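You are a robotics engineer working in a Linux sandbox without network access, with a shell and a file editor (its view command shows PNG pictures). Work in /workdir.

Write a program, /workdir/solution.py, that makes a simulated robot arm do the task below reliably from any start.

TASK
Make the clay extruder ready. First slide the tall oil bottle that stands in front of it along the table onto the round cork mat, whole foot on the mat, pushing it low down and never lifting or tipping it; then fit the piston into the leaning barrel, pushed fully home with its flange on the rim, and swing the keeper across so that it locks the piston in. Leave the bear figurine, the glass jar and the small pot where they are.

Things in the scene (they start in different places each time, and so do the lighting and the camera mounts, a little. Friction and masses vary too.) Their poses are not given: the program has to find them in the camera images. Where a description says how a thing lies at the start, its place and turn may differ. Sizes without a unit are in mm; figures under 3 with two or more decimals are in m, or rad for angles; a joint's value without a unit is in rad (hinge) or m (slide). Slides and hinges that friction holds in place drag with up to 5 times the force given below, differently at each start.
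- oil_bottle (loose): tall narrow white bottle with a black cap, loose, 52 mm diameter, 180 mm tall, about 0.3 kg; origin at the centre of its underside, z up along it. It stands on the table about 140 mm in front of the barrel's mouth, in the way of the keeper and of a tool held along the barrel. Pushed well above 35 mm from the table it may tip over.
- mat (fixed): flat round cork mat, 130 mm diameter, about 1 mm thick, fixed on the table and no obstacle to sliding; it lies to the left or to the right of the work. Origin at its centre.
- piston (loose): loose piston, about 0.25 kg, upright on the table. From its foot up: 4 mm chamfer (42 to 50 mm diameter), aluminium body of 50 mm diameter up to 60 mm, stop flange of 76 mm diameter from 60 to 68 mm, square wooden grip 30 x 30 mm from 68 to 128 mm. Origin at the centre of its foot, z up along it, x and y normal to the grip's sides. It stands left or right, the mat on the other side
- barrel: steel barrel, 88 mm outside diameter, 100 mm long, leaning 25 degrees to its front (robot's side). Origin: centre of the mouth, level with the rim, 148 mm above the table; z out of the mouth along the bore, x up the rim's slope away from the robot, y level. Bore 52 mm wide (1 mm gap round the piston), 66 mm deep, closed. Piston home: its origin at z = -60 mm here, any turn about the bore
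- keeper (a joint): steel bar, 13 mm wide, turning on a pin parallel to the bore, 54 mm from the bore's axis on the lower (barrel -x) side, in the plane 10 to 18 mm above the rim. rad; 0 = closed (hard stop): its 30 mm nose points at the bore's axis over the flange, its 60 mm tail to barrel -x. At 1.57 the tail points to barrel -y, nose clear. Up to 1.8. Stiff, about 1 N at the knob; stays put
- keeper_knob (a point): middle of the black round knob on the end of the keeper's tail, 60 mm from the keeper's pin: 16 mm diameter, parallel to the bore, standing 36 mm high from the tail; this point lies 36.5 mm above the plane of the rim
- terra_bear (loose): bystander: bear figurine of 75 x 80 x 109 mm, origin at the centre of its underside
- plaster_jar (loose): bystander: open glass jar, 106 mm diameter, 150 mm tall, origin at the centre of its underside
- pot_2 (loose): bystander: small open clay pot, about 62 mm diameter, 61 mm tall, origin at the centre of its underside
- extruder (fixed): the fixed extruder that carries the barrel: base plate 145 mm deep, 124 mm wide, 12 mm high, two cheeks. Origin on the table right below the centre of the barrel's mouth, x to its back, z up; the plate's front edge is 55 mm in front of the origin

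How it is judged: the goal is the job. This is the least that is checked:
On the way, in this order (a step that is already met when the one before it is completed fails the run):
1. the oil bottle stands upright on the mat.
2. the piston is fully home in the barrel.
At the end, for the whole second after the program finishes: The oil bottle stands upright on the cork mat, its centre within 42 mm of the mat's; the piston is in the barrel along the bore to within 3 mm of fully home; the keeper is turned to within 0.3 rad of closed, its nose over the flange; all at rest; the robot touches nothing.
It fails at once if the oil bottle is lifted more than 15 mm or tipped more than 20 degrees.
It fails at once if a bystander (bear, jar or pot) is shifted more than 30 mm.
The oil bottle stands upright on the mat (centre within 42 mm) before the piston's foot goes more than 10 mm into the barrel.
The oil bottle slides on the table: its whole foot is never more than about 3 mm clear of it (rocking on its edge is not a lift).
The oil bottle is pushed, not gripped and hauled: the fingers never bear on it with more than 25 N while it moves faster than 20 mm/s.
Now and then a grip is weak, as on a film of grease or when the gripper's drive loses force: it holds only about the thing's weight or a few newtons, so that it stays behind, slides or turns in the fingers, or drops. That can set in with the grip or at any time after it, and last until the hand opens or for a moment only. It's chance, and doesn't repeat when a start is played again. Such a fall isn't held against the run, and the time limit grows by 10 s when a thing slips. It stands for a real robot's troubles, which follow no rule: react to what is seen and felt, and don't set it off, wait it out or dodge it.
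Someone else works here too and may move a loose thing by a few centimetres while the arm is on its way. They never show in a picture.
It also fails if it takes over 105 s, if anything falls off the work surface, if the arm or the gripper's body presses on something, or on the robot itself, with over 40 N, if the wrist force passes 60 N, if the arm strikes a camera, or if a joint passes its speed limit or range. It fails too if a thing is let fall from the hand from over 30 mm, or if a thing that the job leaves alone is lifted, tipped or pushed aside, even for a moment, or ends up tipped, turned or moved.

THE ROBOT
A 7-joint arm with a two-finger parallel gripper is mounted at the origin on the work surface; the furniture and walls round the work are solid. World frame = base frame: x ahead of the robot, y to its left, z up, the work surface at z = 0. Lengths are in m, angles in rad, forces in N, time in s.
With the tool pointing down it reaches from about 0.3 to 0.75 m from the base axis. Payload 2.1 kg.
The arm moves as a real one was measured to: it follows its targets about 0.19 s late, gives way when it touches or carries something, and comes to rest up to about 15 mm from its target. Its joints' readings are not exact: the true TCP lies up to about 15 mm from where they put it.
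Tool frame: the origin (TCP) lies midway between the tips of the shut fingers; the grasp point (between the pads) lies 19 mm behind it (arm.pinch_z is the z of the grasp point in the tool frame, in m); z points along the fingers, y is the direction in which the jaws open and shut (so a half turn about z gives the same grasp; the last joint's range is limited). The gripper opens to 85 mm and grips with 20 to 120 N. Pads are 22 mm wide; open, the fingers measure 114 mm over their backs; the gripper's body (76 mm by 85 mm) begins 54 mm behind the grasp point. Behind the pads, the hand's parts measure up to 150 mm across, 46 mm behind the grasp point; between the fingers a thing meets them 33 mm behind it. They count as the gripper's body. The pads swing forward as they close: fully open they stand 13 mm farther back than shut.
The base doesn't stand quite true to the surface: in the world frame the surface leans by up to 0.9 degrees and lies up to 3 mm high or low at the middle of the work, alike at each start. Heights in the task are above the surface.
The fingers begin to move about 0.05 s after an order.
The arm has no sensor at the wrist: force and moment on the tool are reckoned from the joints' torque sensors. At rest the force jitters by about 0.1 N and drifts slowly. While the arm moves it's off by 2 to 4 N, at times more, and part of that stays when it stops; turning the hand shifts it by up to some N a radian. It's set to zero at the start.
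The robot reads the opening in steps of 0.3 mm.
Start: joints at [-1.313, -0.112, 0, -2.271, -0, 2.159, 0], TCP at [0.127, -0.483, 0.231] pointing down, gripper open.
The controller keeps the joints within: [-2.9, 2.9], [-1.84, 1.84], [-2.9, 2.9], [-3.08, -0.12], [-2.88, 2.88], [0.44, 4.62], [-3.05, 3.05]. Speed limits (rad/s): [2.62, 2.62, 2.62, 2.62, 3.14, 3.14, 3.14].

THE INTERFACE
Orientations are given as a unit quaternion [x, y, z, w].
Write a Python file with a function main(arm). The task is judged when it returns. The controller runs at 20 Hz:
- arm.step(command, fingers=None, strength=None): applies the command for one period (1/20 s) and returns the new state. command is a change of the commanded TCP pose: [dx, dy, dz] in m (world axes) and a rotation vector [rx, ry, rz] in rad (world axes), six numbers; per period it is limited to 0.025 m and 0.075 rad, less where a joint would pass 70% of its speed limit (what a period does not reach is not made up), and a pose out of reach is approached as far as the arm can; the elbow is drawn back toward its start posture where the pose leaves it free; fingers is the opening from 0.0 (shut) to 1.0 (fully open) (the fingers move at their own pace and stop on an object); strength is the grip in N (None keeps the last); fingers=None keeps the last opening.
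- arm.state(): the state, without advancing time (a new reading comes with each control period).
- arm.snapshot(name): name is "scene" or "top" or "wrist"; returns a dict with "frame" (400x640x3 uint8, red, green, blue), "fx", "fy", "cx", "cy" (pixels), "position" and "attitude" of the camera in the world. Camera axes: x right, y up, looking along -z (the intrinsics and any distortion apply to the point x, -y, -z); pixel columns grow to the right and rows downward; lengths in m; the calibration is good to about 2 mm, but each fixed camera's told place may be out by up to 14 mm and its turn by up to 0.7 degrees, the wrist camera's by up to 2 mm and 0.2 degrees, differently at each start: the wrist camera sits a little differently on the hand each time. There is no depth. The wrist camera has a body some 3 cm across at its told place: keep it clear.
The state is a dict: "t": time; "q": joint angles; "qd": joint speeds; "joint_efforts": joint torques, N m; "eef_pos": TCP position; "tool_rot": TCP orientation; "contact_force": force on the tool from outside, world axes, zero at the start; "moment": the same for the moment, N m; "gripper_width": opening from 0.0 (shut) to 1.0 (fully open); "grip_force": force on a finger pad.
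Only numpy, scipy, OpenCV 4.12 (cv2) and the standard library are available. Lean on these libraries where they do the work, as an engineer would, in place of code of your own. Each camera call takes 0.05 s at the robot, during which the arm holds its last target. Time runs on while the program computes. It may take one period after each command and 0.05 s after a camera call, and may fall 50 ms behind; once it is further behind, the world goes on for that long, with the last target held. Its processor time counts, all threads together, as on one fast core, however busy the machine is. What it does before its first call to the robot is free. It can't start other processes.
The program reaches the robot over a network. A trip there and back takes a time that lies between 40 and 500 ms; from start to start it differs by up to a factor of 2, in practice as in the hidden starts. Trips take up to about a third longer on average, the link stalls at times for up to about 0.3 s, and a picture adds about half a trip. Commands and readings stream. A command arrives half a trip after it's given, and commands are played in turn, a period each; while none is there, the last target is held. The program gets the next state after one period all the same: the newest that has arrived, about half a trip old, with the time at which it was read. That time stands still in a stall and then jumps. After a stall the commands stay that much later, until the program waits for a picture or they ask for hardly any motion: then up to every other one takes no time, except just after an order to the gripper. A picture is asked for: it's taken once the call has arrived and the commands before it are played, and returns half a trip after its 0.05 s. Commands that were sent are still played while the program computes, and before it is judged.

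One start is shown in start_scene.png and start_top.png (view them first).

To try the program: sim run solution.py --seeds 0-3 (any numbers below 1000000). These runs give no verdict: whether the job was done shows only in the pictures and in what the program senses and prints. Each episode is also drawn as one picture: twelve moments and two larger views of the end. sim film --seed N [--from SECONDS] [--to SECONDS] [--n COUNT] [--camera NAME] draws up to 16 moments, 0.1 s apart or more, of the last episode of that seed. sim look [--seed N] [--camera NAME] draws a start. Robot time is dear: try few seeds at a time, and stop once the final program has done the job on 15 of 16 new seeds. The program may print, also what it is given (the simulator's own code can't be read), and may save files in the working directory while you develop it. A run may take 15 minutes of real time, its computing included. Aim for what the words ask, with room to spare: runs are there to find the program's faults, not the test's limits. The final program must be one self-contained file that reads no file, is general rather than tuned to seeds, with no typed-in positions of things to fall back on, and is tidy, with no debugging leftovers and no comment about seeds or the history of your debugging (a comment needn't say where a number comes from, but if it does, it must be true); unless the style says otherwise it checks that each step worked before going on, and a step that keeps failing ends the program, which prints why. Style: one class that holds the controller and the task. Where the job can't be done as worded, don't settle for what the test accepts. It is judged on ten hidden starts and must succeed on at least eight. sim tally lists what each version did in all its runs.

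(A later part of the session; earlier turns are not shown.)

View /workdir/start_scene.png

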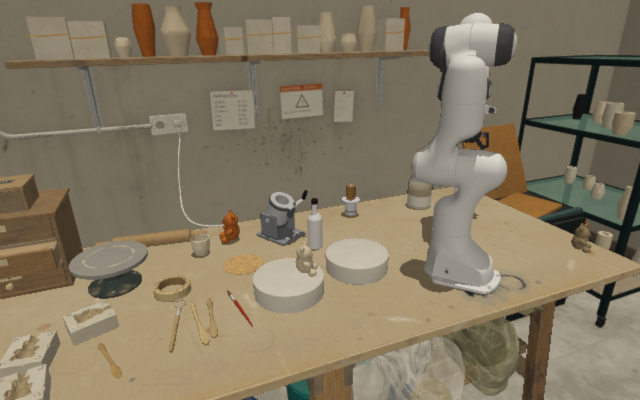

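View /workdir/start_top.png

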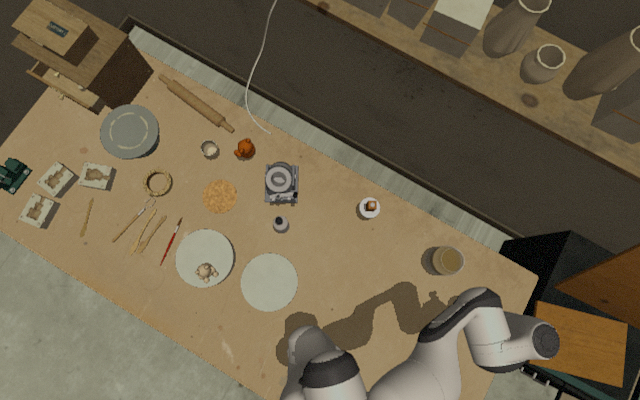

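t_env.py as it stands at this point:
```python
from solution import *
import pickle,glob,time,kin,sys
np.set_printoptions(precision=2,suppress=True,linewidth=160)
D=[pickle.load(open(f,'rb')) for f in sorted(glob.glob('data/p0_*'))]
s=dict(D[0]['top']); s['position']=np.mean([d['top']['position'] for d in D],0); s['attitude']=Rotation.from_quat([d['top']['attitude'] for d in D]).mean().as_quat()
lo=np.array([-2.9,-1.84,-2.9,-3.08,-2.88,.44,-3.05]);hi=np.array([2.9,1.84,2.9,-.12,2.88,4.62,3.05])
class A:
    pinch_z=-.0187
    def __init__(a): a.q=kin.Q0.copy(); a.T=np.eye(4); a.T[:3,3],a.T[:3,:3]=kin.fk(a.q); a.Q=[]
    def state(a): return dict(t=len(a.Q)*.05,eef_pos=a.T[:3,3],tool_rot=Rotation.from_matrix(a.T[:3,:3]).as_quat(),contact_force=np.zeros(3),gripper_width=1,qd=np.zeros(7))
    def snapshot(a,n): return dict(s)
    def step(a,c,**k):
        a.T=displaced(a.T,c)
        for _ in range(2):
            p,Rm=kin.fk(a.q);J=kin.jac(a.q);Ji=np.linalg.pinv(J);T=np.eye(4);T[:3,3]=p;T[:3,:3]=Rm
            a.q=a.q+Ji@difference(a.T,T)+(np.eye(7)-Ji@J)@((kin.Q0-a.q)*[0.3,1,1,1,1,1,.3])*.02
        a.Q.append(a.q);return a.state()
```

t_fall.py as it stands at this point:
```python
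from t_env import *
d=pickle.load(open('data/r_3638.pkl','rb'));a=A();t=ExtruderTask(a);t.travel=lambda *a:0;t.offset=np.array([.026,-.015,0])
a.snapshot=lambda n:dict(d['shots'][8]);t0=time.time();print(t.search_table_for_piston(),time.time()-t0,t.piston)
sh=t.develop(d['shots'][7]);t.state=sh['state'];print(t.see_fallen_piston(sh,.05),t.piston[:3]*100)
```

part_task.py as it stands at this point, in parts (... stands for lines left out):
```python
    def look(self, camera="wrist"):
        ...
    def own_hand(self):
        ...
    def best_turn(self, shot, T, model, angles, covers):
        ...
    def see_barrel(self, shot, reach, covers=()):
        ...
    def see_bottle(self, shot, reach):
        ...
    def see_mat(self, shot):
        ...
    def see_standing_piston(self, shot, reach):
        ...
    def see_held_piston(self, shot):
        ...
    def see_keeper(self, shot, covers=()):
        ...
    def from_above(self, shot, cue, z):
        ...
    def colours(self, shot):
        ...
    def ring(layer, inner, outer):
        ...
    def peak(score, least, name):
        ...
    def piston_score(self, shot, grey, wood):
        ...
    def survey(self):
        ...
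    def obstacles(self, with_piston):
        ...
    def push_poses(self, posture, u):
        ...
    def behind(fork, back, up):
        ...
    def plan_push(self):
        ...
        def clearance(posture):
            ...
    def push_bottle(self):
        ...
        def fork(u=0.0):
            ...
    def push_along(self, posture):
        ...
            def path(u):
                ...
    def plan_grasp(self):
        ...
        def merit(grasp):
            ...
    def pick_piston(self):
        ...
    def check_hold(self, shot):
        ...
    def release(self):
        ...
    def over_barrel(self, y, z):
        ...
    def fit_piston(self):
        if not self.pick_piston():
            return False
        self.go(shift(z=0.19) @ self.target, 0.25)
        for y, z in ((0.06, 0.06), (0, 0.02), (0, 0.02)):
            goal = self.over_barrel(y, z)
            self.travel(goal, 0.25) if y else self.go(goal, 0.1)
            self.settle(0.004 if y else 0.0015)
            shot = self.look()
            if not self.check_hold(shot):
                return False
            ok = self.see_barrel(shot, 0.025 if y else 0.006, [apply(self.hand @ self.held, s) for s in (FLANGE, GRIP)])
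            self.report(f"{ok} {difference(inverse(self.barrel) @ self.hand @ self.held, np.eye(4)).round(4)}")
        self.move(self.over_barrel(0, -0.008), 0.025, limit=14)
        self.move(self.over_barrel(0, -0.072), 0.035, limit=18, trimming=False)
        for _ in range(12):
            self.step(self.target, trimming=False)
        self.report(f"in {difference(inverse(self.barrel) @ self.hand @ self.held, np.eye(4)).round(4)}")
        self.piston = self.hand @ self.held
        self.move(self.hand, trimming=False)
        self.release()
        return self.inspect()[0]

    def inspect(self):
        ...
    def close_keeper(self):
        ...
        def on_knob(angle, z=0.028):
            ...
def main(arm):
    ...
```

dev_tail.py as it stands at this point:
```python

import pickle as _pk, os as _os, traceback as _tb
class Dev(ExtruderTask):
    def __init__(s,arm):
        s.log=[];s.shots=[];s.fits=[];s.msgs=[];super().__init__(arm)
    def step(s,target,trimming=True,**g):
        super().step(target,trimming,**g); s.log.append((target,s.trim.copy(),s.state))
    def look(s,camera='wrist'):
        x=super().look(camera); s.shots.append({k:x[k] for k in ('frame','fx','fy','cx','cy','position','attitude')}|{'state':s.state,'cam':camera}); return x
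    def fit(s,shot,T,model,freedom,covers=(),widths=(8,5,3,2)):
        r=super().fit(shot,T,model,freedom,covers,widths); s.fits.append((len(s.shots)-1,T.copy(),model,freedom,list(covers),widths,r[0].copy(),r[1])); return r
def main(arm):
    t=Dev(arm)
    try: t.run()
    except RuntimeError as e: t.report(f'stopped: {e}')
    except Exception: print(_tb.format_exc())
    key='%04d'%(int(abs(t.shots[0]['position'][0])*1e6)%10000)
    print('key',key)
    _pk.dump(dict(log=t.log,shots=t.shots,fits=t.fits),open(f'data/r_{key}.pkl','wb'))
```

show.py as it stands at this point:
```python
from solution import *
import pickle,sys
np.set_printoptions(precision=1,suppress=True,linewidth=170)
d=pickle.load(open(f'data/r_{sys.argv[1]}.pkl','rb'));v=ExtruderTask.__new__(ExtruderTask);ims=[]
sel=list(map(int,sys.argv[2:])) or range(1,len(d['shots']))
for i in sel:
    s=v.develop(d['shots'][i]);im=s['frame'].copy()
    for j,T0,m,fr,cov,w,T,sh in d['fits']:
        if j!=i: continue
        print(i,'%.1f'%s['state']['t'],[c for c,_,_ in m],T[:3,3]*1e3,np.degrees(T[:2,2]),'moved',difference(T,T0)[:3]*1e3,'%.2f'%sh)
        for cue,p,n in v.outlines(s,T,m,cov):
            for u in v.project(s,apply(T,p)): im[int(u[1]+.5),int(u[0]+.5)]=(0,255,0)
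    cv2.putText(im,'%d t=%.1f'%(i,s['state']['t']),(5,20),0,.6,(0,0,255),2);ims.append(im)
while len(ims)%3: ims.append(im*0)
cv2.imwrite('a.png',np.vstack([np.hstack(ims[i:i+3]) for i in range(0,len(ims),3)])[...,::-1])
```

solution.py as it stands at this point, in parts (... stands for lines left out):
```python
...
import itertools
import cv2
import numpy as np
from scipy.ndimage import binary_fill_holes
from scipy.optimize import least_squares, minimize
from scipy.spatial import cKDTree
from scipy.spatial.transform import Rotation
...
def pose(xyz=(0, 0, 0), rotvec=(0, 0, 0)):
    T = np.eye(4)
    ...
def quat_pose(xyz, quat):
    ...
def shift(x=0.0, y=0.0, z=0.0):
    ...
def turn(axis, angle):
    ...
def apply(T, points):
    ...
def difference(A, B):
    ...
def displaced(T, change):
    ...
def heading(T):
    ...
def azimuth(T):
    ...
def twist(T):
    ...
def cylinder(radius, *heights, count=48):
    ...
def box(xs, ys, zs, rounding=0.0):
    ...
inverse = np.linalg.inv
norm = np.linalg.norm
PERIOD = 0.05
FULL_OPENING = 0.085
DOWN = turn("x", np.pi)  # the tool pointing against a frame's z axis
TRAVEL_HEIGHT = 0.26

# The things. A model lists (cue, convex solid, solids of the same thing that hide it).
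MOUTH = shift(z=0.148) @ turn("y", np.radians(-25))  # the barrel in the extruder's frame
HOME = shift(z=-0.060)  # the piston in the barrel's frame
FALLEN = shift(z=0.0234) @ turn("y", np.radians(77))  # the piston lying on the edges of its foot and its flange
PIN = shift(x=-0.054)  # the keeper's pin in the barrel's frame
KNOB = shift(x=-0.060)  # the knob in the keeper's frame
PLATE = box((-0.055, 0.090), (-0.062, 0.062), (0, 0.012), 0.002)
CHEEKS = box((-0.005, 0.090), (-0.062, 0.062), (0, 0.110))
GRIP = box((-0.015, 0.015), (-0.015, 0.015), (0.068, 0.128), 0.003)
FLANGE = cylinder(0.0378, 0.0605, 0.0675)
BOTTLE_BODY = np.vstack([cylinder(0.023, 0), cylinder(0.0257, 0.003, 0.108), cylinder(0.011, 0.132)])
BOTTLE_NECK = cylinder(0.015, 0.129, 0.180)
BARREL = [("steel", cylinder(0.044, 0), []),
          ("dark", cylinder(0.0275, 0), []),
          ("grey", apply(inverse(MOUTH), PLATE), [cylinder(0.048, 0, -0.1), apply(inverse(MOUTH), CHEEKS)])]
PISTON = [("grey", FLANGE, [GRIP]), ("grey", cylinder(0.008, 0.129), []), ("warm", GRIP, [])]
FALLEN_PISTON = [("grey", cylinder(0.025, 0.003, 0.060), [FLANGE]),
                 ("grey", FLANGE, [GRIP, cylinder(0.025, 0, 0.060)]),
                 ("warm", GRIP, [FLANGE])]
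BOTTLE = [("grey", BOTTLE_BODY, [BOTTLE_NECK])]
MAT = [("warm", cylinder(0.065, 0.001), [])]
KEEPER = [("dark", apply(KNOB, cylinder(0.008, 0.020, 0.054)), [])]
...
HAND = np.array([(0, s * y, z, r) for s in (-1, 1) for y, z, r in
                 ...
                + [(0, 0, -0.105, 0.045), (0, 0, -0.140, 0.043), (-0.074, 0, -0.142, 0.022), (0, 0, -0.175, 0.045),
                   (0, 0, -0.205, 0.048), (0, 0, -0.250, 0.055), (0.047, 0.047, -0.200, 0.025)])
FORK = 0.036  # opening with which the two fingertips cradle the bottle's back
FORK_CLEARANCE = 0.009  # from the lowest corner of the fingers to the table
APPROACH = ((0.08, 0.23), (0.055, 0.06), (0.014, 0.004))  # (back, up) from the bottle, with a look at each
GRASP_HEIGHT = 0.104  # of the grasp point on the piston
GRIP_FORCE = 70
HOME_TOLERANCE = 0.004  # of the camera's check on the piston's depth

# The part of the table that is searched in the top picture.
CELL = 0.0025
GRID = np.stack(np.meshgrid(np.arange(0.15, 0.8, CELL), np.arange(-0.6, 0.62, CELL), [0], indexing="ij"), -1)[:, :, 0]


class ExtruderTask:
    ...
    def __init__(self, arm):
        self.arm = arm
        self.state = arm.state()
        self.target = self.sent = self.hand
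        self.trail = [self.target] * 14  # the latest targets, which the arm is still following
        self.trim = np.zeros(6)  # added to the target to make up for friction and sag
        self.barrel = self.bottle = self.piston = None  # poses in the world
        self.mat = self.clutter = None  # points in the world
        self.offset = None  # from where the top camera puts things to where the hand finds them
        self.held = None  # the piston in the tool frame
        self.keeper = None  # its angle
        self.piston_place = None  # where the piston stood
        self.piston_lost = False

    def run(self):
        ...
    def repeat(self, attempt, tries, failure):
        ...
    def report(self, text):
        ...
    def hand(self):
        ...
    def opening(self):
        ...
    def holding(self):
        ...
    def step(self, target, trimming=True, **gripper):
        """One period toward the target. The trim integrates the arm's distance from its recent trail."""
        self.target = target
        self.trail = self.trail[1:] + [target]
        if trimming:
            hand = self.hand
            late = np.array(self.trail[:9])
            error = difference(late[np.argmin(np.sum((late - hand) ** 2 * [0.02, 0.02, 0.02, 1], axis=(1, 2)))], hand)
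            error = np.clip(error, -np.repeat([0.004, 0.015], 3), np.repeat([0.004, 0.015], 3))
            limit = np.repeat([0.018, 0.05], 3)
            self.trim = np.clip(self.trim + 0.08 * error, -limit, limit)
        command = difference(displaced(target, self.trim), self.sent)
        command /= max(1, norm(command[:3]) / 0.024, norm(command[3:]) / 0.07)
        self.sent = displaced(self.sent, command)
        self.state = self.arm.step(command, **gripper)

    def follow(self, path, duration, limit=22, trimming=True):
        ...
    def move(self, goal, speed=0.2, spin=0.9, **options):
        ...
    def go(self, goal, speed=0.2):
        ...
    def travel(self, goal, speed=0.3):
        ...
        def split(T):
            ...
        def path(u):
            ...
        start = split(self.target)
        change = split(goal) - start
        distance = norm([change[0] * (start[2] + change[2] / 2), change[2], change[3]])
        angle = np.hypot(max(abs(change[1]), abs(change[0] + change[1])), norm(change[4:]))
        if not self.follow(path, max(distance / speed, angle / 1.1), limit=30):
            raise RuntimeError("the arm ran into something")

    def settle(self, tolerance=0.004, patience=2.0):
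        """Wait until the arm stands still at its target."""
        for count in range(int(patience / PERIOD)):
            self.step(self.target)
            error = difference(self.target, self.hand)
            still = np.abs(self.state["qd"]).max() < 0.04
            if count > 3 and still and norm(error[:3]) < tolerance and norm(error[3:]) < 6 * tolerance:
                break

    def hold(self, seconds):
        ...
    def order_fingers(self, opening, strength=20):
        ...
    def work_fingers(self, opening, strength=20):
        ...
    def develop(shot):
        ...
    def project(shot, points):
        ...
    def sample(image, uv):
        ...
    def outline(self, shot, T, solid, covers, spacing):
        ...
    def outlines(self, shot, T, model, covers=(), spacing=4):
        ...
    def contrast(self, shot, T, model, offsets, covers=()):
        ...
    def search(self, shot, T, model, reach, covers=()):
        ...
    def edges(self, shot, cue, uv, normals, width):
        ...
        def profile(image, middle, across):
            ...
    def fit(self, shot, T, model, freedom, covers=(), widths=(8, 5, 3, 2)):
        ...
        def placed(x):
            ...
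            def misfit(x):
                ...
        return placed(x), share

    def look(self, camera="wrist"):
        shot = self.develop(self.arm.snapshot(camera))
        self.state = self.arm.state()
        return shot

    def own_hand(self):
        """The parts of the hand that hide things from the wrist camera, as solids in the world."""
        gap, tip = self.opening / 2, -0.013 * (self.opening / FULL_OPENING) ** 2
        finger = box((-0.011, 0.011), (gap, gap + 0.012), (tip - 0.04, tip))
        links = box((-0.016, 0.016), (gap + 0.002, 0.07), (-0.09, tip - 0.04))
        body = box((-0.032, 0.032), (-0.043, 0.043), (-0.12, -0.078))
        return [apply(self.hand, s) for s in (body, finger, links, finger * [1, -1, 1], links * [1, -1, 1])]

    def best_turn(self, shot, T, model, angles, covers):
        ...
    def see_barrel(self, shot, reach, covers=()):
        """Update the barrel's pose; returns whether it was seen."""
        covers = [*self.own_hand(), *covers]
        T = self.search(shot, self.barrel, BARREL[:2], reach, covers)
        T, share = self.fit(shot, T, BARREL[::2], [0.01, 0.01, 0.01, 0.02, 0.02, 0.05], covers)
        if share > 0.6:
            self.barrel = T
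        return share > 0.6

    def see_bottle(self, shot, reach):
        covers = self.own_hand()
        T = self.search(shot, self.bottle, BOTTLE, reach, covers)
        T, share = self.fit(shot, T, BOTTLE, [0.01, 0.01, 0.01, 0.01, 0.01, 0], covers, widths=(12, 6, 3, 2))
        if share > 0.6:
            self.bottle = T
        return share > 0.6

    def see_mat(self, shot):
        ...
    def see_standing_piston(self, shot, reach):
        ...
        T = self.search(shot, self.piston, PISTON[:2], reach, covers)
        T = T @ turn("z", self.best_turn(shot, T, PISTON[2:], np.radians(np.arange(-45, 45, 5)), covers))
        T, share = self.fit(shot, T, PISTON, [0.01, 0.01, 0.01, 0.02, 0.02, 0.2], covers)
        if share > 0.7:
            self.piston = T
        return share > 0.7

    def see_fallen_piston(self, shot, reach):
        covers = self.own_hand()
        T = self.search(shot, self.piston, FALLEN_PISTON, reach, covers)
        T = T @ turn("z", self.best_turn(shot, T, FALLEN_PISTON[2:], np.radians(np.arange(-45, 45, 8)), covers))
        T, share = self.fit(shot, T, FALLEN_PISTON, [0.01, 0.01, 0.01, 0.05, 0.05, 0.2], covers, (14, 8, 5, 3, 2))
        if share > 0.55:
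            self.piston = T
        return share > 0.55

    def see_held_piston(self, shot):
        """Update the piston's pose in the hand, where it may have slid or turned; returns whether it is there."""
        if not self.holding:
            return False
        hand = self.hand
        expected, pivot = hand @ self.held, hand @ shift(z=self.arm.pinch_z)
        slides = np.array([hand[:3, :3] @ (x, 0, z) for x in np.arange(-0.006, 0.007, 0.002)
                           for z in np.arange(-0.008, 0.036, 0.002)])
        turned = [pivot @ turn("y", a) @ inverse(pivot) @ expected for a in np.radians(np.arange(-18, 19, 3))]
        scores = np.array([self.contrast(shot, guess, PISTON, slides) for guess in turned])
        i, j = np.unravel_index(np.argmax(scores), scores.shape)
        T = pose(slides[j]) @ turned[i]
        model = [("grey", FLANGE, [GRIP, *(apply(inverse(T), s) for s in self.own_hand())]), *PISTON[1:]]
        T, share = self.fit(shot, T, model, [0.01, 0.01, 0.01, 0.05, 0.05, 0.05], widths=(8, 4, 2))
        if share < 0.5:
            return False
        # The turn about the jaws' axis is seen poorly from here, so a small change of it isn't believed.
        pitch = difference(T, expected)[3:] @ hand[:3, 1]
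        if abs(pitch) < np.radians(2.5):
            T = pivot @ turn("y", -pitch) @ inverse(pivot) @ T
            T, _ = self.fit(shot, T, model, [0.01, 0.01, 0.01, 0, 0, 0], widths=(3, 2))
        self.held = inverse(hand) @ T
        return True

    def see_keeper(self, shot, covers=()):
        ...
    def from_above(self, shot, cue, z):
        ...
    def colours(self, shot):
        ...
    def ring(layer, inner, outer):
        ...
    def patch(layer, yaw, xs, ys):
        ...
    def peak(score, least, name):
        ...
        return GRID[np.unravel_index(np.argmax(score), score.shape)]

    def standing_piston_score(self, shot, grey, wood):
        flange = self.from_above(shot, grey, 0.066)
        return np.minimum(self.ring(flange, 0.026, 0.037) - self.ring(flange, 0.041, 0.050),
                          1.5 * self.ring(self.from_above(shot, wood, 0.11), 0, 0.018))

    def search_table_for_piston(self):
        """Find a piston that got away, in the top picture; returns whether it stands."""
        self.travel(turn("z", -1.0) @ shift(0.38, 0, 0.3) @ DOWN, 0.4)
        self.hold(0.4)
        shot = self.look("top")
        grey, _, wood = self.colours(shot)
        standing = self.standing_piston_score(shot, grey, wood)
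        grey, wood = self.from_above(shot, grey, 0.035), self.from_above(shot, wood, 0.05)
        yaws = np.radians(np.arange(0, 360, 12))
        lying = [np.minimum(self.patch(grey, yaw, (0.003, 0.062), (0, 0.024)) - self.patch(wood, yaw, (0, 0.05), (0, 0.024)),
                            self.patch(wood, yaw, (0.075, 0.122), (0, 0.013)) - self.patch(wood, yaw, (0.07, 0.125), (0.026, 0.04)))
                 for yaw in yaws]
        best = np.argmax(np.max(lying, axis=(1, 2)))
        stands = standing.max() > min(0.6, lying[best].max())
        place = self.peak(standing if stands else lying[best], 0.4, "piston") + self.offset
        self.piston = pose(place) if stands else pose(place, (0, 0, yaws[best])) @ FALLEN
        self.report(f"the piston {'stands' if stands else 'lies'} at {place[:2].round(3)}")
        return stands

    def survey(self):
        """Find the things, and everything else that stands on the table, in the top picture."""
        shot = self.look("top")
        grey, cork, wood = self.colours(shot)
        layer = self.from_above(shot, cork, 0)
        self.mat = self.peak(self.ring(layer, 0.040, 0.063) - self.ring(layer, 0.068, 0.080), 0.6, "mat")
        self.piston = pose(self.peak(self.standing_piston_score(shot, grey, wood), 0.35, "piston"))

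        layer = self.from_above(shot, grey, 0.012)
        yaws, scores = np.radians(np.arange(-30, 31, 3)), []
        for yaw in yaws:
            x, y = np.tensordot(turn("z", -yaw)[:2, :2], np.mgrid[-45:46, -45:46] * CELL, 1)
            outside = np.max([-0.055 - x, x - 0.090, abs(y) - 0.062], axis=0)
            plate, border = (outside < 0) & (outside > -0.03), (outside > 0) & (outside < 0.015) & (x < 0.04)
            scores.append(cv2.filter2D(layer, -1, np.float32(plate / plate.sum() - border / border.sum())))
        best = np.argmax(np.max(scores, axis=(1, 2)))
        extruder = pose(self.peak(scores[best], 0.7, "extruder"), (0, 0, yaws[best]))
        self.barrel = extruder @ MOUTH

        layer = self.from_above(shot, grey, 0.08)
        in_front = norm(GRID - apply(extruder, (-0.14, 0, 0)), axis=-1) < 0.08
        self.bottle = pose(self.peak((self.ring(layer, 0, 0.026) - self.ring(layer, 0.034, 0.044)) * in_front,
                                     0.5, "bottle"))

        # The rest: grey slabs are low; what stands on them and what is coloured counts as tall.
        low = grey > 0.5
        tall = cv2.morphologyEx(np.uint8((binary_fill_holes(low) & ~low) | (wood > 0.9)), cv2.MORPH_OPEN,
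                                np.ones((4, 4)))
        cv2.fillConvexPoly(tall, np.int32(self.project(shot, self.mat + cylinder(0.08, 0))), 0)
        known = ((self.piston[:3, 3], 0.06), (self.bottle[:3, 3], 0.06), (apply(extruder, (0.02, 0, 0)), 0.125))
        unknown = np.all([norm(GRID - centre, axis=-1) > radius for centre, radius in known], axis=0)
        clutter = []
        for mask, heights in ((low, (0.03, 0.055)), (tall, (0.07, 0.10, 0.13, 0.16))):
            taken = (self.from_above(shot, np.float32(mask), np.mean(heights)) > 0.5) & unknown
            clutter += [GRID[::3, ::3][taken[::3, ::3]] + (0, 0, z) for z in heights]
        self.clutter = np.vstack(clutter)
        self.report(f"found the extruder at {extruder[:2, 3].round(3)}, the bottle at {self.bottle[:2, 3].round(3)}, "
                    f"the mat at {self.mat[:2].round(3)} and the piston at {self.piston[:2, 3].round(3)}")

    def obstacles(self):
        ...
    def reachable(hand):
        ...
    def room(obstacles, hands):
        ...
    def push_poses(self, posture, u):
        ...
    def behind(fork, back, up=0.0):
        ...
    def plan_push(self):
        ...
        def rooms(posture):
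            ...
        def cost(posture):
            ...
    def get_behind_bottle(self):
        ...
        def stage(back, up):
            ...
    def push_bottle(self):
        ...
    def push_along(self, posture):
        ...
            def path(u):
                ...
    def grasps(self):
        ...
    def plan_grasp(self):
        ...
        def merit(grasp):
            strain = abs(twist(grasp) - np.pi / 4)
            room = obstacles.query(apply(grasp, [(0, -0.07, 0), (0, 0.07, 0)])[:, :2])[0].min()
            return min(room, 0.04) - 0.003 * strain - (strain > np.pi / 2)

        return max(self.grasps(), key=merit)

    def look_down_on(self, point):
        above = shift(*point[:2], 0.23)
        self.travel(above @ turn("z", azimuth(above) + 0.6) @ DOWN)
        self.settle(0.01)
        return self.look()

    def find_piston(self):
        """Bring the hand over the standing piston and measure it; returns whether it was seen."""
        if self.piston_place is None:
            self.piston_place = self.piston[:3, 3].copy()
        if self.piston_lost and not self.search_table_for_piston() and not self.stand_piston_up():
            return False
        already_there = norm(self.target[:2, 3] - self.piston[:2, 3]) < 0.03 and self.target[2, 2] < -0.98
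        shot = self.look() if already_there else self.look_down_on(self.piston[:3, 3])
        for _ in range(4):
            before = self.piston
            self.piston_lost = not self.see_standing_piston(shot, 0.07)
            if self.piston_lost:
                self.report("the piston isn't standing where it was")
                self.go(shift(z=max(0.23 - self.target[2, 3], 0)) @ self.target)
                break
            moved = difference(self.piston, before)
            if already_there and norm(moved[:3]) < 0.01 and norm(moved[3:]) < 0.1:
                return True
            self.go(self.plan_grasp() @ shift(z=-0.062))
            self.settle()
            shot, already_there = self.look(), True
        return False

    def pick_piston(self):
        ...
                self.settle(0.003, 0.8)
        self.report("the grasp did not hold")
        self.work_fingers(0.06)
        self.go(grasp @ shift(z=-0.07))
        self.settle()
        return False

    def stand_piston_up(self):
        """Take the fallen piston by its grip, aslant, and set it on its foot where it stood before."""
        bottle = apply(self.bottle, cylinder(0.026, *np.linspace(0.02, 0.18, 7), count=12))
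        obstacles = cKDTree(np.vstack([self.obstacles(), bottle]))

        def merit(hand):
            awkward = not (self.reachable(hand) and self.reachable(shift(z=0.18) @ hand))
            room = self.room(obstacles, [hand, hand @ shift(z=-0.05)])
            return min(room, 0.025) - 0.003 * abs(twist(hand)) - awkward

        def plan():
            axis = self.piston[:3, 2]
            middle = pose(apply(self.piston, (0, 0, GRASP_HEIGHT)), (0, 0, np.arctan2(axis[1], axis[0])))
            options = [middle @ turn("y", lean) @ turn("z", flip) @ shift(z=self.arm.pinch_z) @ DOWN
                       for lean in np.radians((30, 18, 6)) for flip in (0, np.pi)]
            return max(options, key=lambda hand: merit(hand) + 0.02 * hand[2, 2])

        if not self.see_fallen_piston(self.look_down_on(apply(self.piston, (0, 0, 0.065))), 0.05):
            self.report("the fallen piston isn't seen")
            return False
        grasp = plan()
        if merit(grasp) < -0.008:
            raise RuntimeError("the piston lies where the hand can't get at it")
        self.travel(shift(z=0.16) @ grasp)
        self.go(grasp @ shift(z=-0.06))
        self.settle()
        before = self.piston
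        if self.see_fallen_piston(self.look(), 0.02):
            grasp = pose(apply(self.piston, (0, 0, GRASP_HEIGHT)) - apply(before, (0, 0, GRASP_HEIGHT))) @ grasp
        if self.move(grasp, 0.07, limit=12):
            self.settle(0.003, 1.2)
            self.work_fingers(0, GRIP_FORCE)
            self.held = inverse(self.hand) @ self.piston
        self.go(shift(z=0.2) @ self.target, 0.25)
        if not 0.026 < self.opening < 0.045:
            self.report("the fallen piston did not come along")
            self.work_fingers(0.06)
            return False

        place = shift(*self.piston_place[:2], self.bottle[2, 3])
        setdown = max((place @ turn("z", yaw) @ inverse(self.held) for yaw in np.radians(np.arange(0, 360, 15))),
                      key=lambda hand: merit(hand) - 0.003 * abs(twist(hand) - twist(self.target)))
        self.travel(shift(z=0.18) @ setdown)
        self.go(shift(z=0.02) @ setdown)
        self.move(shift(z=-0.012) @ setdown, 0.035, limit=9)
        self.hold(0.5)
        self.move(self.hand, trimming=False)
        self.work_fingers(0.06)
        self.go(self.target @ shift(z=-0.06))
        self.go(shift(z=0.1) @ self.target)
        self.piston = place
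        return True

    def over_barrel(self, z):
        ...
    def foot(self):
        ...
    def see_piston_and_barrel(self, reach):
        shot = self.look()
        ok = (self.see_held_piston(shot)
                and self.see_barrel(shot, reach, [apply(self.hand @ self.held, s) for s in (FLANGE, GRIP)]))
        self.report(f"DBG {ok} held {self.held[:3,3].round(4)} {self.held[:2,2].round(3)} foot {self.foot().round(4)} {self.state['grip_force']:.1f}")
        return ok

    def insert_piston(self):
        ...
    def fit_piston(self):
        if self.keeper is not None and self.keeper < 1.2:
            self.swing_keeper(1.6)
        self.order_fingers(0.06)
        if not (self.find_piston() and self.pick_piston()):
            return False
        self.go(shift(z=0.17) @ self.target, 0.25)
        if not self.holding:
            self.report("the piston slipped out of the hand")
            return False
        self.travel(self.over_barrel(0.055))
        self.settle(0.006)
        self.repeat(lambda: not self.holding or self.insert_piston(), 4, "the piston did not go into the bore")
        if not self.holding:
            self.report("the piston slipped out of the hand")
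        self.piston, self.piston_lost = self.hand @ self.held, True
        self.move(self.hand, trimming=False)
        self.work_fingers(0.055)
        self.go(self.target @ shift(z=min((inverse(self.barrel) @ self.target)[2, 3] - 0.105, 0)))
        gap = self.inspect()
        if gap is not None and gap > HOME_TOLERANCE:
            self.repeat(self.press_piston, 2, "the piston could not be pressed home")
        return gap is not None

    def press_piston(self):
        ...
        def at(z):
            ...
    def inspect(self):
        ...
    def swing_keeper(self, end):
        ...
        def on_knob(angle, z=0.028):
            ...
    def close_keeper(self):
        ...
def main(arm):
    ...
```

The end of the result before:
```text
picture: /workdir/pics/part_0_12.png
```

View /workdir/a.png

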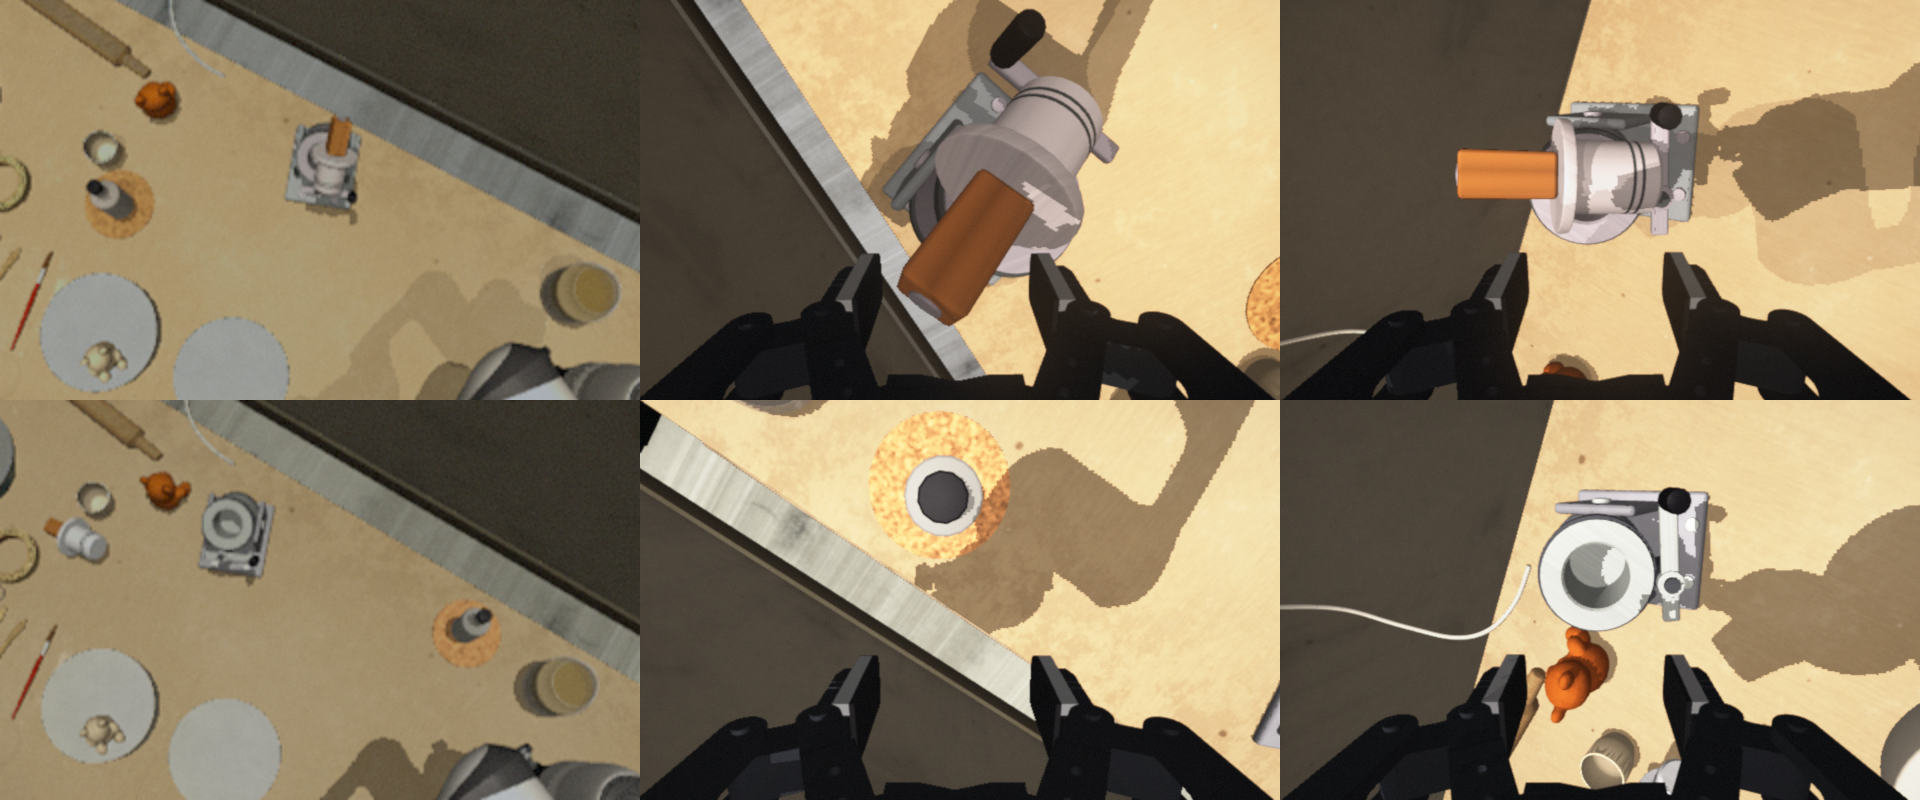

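```bash
cd /workdir; python3 - <<'E'
from solution import *
import pickle
d=pickle.load(open('data/r_3352.pkl','rb'));L=d['log']
T=np.array([l[2]['t'] for l in L]);mv=np.array([0]+[norm(difference(a[0],b[0]))>1e-9 for a,b in zip(L,L[1:])])
i=0;tot=[0,0]
while i<len(L):
    j=i
    while j<len(L) and mv[j]==mv[i]: j+=1
    dt=T[min(j,len(L)-1)]-T[i];tot[mv[i]]+=dt
    print('%5.1f %s %.1f'%(T[i],'move' if mv[i] else 'wait',dt),(L[j-1][0][:3,3]*1e3).round() if mv[i] else '',end='\n' if not mv[i] else ' | ');i=j
print(tot)
E
```

```text
  0.5 wait 0.3 
  0.8 move 3.0 [499. 145. 245.] |   3.8 wait 2.7 
  6.5 move 1.2 [649. 306. 250.] |   7.7 wait 1.3 
  9.0 move 2.5 [502. 121.  87.] |  11.5 wait 2.0 
 13.6 move 1.0 [495.  82.  31.] |  14.6 wait 0.9 
 15.5 move 2.6 [479. -27.  26.] |  18.1 wait 0.8 
 18.9 move 1.7 [ 476. -123.   26.] |  20.6 wait 1.0 
 21.6 move 3.0 [ 469. -159.  117.] |  24.6 wait 2.6 
 27.2 move 0.8 [ 469. -159.  247.] |  28.0 wait 0.0 
 28.0 move 2.1 [653. 301. 230.] |  30.1 wait 1.7 
 31.8 move 1.5 [647. 300. 162.] |  33.4 wait 1.1 
 34.4 move 1.2 [648. 301. 101.] |  35.7 wait 2.1 
 37.8 move 0.8 [648. 301. 131.] |  38.6 wait 1.6 
 40.2 move 3.5 [570.  51. 287.] |  43.7 wait 2.4 
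 46.1 move 1.4 [584.  50. 250.] |  47.4 wait 0.8 
 48.2 move 3.5 [625.  59. 169.] |  51.7 wait 0.5 
 52.2 move 0.5 [617.  58. 185.] |  52.6 wait 0.7 
 53.4 move 0.6 [581.  50. 256.] |  54.0 wait 2.3 
 56.3 move 0.8 [564. -18. 219.] |  57.1 wait 0.8 
 57.9 move 1.2 [589. -13. 168.] |  59.1 wait 0.8 
 59.9 move 3.7 [515.  38. 136.] |  63.6 wait 0.7 
 64.3 move 0.4 [514.  38. 137.] |  64.7 wait 0.7 
 65.3 move 1.4 [527.  35. 234.] |  66.8 wait 0.8 
[np.float64(28.616799999999984), np.float64(38.491600000000005)]
```

```bash
cd /workdir; python3 - <<'E'
s=open('solution.py').read()
def rep(a,b):
    global s
    assert a in s,a
    s=s.replace(a,b)
def between(a,b,new):
    global s
    i=s.index(a);j=s.index(b,i);s=s[:i]+new+s[j:]
between("    def settle(","    def hold(",'''    def settle(self, tolerance=0.004, patience=1.6):
        """Wait until the hand has all but come to rest at its target."""
        states = []
        for _ in range(round(patience / PERIOD)):
            self.step(self.target)
            states = states[-3:] + [self.state]
            error = difference(self.target, self.hand)
            elapsed = states[-1]["t"] - states[0]["t"]
            slow = elapsed > 0.1 and norm(states[-1]["eef_pos"] - states[0]["eef_pos"]) < 0.02 * elapsed
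            if slow and norm(error[:3]) < tolerance and norm(error[3:]) < 6 * tolerance:
                break

''')
rep('''        self.state = self.arm.state()
        return shot
''','''        self.state = self.arm.state()
        if camera == "wrist":
            if self.mount is None:
                self.mount = inverse(self.hand) @ shot["camera"]
            shot["hand"] = shot["camera"] @ inverse(self.mount)
        return shot
''')
rep("        self.held = None ","        self.mount = None  # the wrist camera in the tool frame\n        self.held = None ")
rep('''        shot = self.look("top")
        grey, cork, wood''','''        self.look()  # with the arm at rest, this tells how the wrist camera is mounted
        shot = self.look("top")
        grey, cork, wood''')
rep("def own_hand(self):","def own_hand(self, shot):");rep("self.own_hand()","self.own_hand(shot)")
rep("return [apply(self.hand, s) for s in (body","return [apply(shot[\"hand\"], s) for s in (body")
rep("        hand = self.hand\n        expected,","        hand = shot[\"hand\"]\n        expected,")
rep("[apply(self.hand @ self.held, s) for s in (FLANGE, GRIP)]","[apply(shot[\"hand\"] @ self.held, s) for s in (FLANGE, GRIP)]")
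rep('''FALLEN = shift(z=0.0234) @ turn("y", np.radians(77))  # the piston lying on the edges of its foot and its flange\n''','')
rep("HOME_TOLERANCE = ","""# How a fallen piston rests, as (height of the grasp point, slope up toward the grip): on foot and
# flange, on flange and grip, or across the barrel's mouth.
ON_TABLE = ((0.047, np.radians(13)), (0.023, np.radians(-21)))
ON_BARREL = ((0.19, np.radians(10)), (0.21, np.radians(35)))
HOME_TOLERANCE = """)
between("    def see_fallen_piston","    def see_held_piston",'''    def see_fallen_piston(self, shot, guesses, reach):
        """Update the pose of the fallen piston from whichever guess leads to the best match."""
        covers, fits = self.own_hand(shot), []
        for T in guesses:
            T = self.search(shot, T, FALLEN_PISTON, reach, covers)
            T = T @ turn("z", self.best_turn(shot, T, FALLEN_PISTON[2:], np.radians(np.arange(-45, 45, 10)), covers))
            fits.append(self.fit(shot, T, FALLEN_PISTON, [0.02, 0.02, 0.02, 0.1, 0.1, 0.2], covers, (16, 10, 6, 3, 2)))
        T, share = max(fits, key=lambda fit: fit[1])
        if share > 0.5:
            self.piston = T
        return share > 0.5

''')
between("    def search_table_for_piston","    def survey",'''    def search_table_for_piston(self):
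        """Find a piston that got away, in the top picture; returns the poses it may have if it has fallen over."""
        self.travel(turn("z", -1.0) @ shift(0.38, 0, 0.3) @ DOWN, 0.4)
        shot = self.look("top")
        grey, _, wood = self.colours(shot)
        cv2.fillConvexPoly(wood, np.int32(self.project(shot, self.mat - self.offset + cylinder(0.075, 0))), 0)
        standing = self.standing_piston_score(shot, grey, wood)
        grey, wood = self.from_above(shot, grey, 0.035), self.from_above(shot, wood, 0.035)
        yaws = np.radians(np.arange(0, 360, 12))
        lying = [np.minimum(self.patch(grey, yaw, (-0.09, -0.04), (0, 0.024)),
                            self.patch(wood, yaw, (-0.02, 0.02), (0, 0.013))
                            - self.patch(wood, yaw, (-0.03, 0.03), (0.026, 0.04))) for yaw in yaws]
        best = np.argmax(np.max(lying, axis=(1, 2)))
        if standing.max() > min(0.6, lying[best].max()):
            self.piston = pose(self.peak(standing, 0.4, "piston") + self.offset)
            return []
        grip = self.peak(lying[best], 0.4, "piston") + (0, 0, 0.035)
        self.report(f"the piston lies at {grip[:2].round(3)}")
        ray = (grip - shot["position"]) / (grip - shot["position"])[2]
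        rests = ON_TABLE
        if norm((grip + self.offset - self.barrel[:3, 3])[:2]) < 0.13:
            rests += ON_BARREL
        table = self.offset + (0, 0, self.bottle[2, 3])
        return [pose(grip + (z - grip[2]) * ray + table, (0, 0, yaws[best])) @ turn("y", np.pi / 2 - slope)
                @ shift(z=-GRASP_HEIGHT) for z, slope in rests]

''')
rep('''    def look_down_on(self, point):
        above = shift(*point[:2], 0.23)
''','''    def look_down_on(self, point):
        above = shift(*point[:2], max(0.23, point[2] + 0.13))
''')
rep('''        if self.piston_lost and not self.search_table_for_piston() and not self.stand_piston_up():
            return False
''','''        fallen = self.piston_lost and self.search_table_for_piston()
        if fallen and not self.stand_piston_up(fallen):
            return False
''')
between("    def stand_piston_up","        place = shift(*self.piston_place",'''    def stand_piston_up(self, guesses):
        """Take the fallen piston by its grip, aslant, and set it on its foot where it stood before."""
        bottle = apply(self.bottle, cylinder(0.026, *np.linspace(0.02, 0.18, 7), count=12))
        obstacles = cKDTree(np.vstack([self.obstacles(), bottle]))

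        def merit(hand):
            awkward = not (self.reachable(hand) and self.reachable(shift(z=0.1) @ hand))
            room = self.room(obstacles, [hand, hand @ shift(z=-0.05)])
            return min(room, 0.025) - 0.003 * abs(twist(hand)) - awkward

        def grip():
            point = apply(self.piston, (0, 0, GRASP_HEIGHT))
            return np.r_[point[:2], max(point[2], self.bottle[2, 3] + 0.03)]

        def grasp_at(slant, flip):
            x, y, z = self.piston[:3, 2]
            lean = max(np.arccos(z) - slant, 0)
            return (pose(grip(), (0, 0, np.arctan2(y, x))) @ turn("y", lean) @ turn("z", flip)
                    @ shift(z=self.arm.pinch_z) @ DOWN)

        if not self.see_fallen_piston(self.look_down_on(apply(guesses[-1], (0, 0, 0.075))), guesses, 0.04):
            self.report("the fallen piston isn't seen")
            return False
        slant, flip = max(itertools.product(np.radians((50, 60, 70)), (0, np.pi)),
                          key=lambda way: merit(grasp_at(*way)) - 0.01 * way[0])
        if merit(grasp_at(slant, flip)) < -0.01:
            raise RuntimeError("the piston lies where the hand can't get at it")
        self.travel(shift(z=0.1) @ grasp_at(slant, flip) @ shift(z=-0.06))
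        self.go(grasp_at(slant, flip) @ shift(z=-0.06))
        self.settle()
        self.see_fallen_piston(self.look(), [self.piston], 0.015)
        if self.move(grasp_at(slant, flip), 0.07, limit=12):
            self.settle(0.003, 1.0)
            self.work_fingers(0, GRIP_FORCE)
            self.held = inverse(self.hand) @ self.piston
        self.go(shift(z=max(0.24 - self.target[2, 3], 0.07)) @ self.target, 0.25)
        if not 0.026 < self.opening < 0.045:
            self.report("the fallen piston did not come along")
            self.work_fingers(0.06)
            return False

''')
rep('''        self.travel(shift(z=0.18) @ setdown)
        self.go(shift(z=0.02) @ setdown)
        self.move(shift(z=-0.012) @ setdown, 0.035, limit=9)''','''        self.travel(shift(z=0.17) @ setdown)
        self.go(shift(z=0.025) @ setdown, 0.25)
        self.move(shift(z=-0.012) @ setdown, 0.04, limit=9)''')
rep('''        self.travel(self.over_barrel(0.055))
        self.settle(0.006)
''','''        self.travel(self.over_barrel(0.055))
        if not self.holding:
            self.report("the piston slipped out of the hand")
            self.piston_lost = True
            return False
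        self.settle(0.006)
''')
rep('''        self.go(shift(z=0.17) @ self.target, 0.25)
        if not self.holding:
            self.report("the piston slipped out of the hand")
            return False
        self.travel(self.over_barrel(0.055))
        if not self.holding:
            self.report("the piston slipped out of the hand")
            self.piston_lost = True
            return False
''','''        self.go(shift(z=0.17) @ self.target, 0.25)
        if self.holding:
            self.piston_lost = True  # should it drop from here on, it may end up anywhere
            self.travel(self.over_barrel(0.055))
        if not self.holding:
            self.report("the piston slipped out of the hand")
            return False
''')
rep("self.piston, self.piston_lost = self.hand @ self.held, True","self.piston = self.hand @ self.held")
open('solution.py','w').write(s)
E
sed -i "s/t.shots\[0\]\['position'\]/t.shots[1]['position']/" dev_tail.py; sed -i "s/s.shots\[0\]/s.shots[1]/" drop_tail.py
sed -i "s/s=v.develop(d\['shots'\]\[i\])/s=v.develop(d['shots'][i])/; s/range(1,len/range(2,len/" show.py
cat > t_fall.py <<'E'
from t_env import *
ims=[]
for k,off in (('3638',None),('8502',None),('5411',None)):
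    d=pickle.load(open(f'data/r_{k}.pkl','rb'));S=d['shots'];I=[j for j,s in enumerate(S) if s['cam']=='top']
    if len(I)<2: continue
    a=A();t=ExtruderTask(a);t.travel=lambda *a:0;t.mount=inverse(quat_pose(S[1]['state']['eef_pos'],S[1]['state']['tool_rot']))@quat_pose(S[1]['position'],S[1]['attitude'])
    a.snapshot=lambda n:dict(S[0]);t.survey();b=t.barrel;t.barrel=d['fits'][0][6];t.offset=(t.barrel-b)[:3,3]*(1,1,0);t.mat=t.mat+t.offset;t.bottle[2,3]=.008
    a.snapshot=lambda n:dict(S[I[1]]);t0=time.time();G=t.search_table_for_piston();print(time.time()-t0,[apply(g,(0,0,.104)) for g in G],G[0][:3,2])
    j=I[1]+1 if k=='8502' else I[1]-1
    for j in (I[1]+1,I[1]-1):
      a.snapshot=lambda n:dict(S[j]);sh=t.look();t.state=S[j]['state'];t0=time.time()
      f=t.fit;t.fit=lambda *a:(lambda r:(print('  share',r[1]),r)[1])(f(*a))
      print(t.see_fallen_piston(sh,G,.04),apply(t.piston,(0,0,.104))*1e3,t.piston[:3,2],time.time()-t0);t.fit=f
      im=sh['frame'].copy()
      for cue,p,n in t.outlines(sh,t.piston,FALLEN_PISTON):
        for u in t.project(sh,apply(t.piston,p)): im[int(u[1]+.5),int(u[0]+.5)]=(0,255,0)
      ims.append(im)
cv2.imwrite('a.png',np.hstack(ims[:2])[...,::-1])
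E
python3 t_fall.py
```

View /workdir/a.png

```text
  0.0 s  found the extruder at [ 0.58 -0.01], the bottle at [0.44 0.02], the mat at [0.55 0.37] and the piston at [ 0.46 -0.18]
  0.0 s  the piston lies at [ 0.64 -0.04]
0.6995553970336914 [array([ 0.65, -0.05,  0.06]), array([ 0.66, -0.05,  0.03]), array([ 0.61, -0.04,  0.2 ]), array([ 0.61, -0.04,  0.22])] [ 0.95 -0.2   0.22]
  share 0.312
  share 0.0
  share 0.2558139534883721
  share 0.5950920245398773
True [623.16 -42.05 222.29] [ 0.74 -0.18  0.65] 0.1485154628753662
  share 0.31
  share 0.25925925925925924
  share 0.36
  share 0.4507042253521127
False [623.16 -42.05 222.29] [ 0.74 -0.18  0.65] 0.1508030891418457
  0.0 s  found the extruder at [0.63 0.17], the bottle at [0.49 0.18], the mat at [ 0.47 -0.27] and the piston at [0.54 0.35]
  0.0 s  the piston lies at [0.66 0.52]
0.669487476348877 [array([0.66, 0.51, 0.06]), array([0.67, 0.52, 0.03])] [0.65 0.72 0.22]
  share 0.0
  share 0.0
False [535.  347.5 104. ] [0. 0. 1.] 0.013979434967041016
  share 0.0
  share 0.0
False [535.  347.5 104. ] [0. 0. 1.] 0.01126241683959961
```

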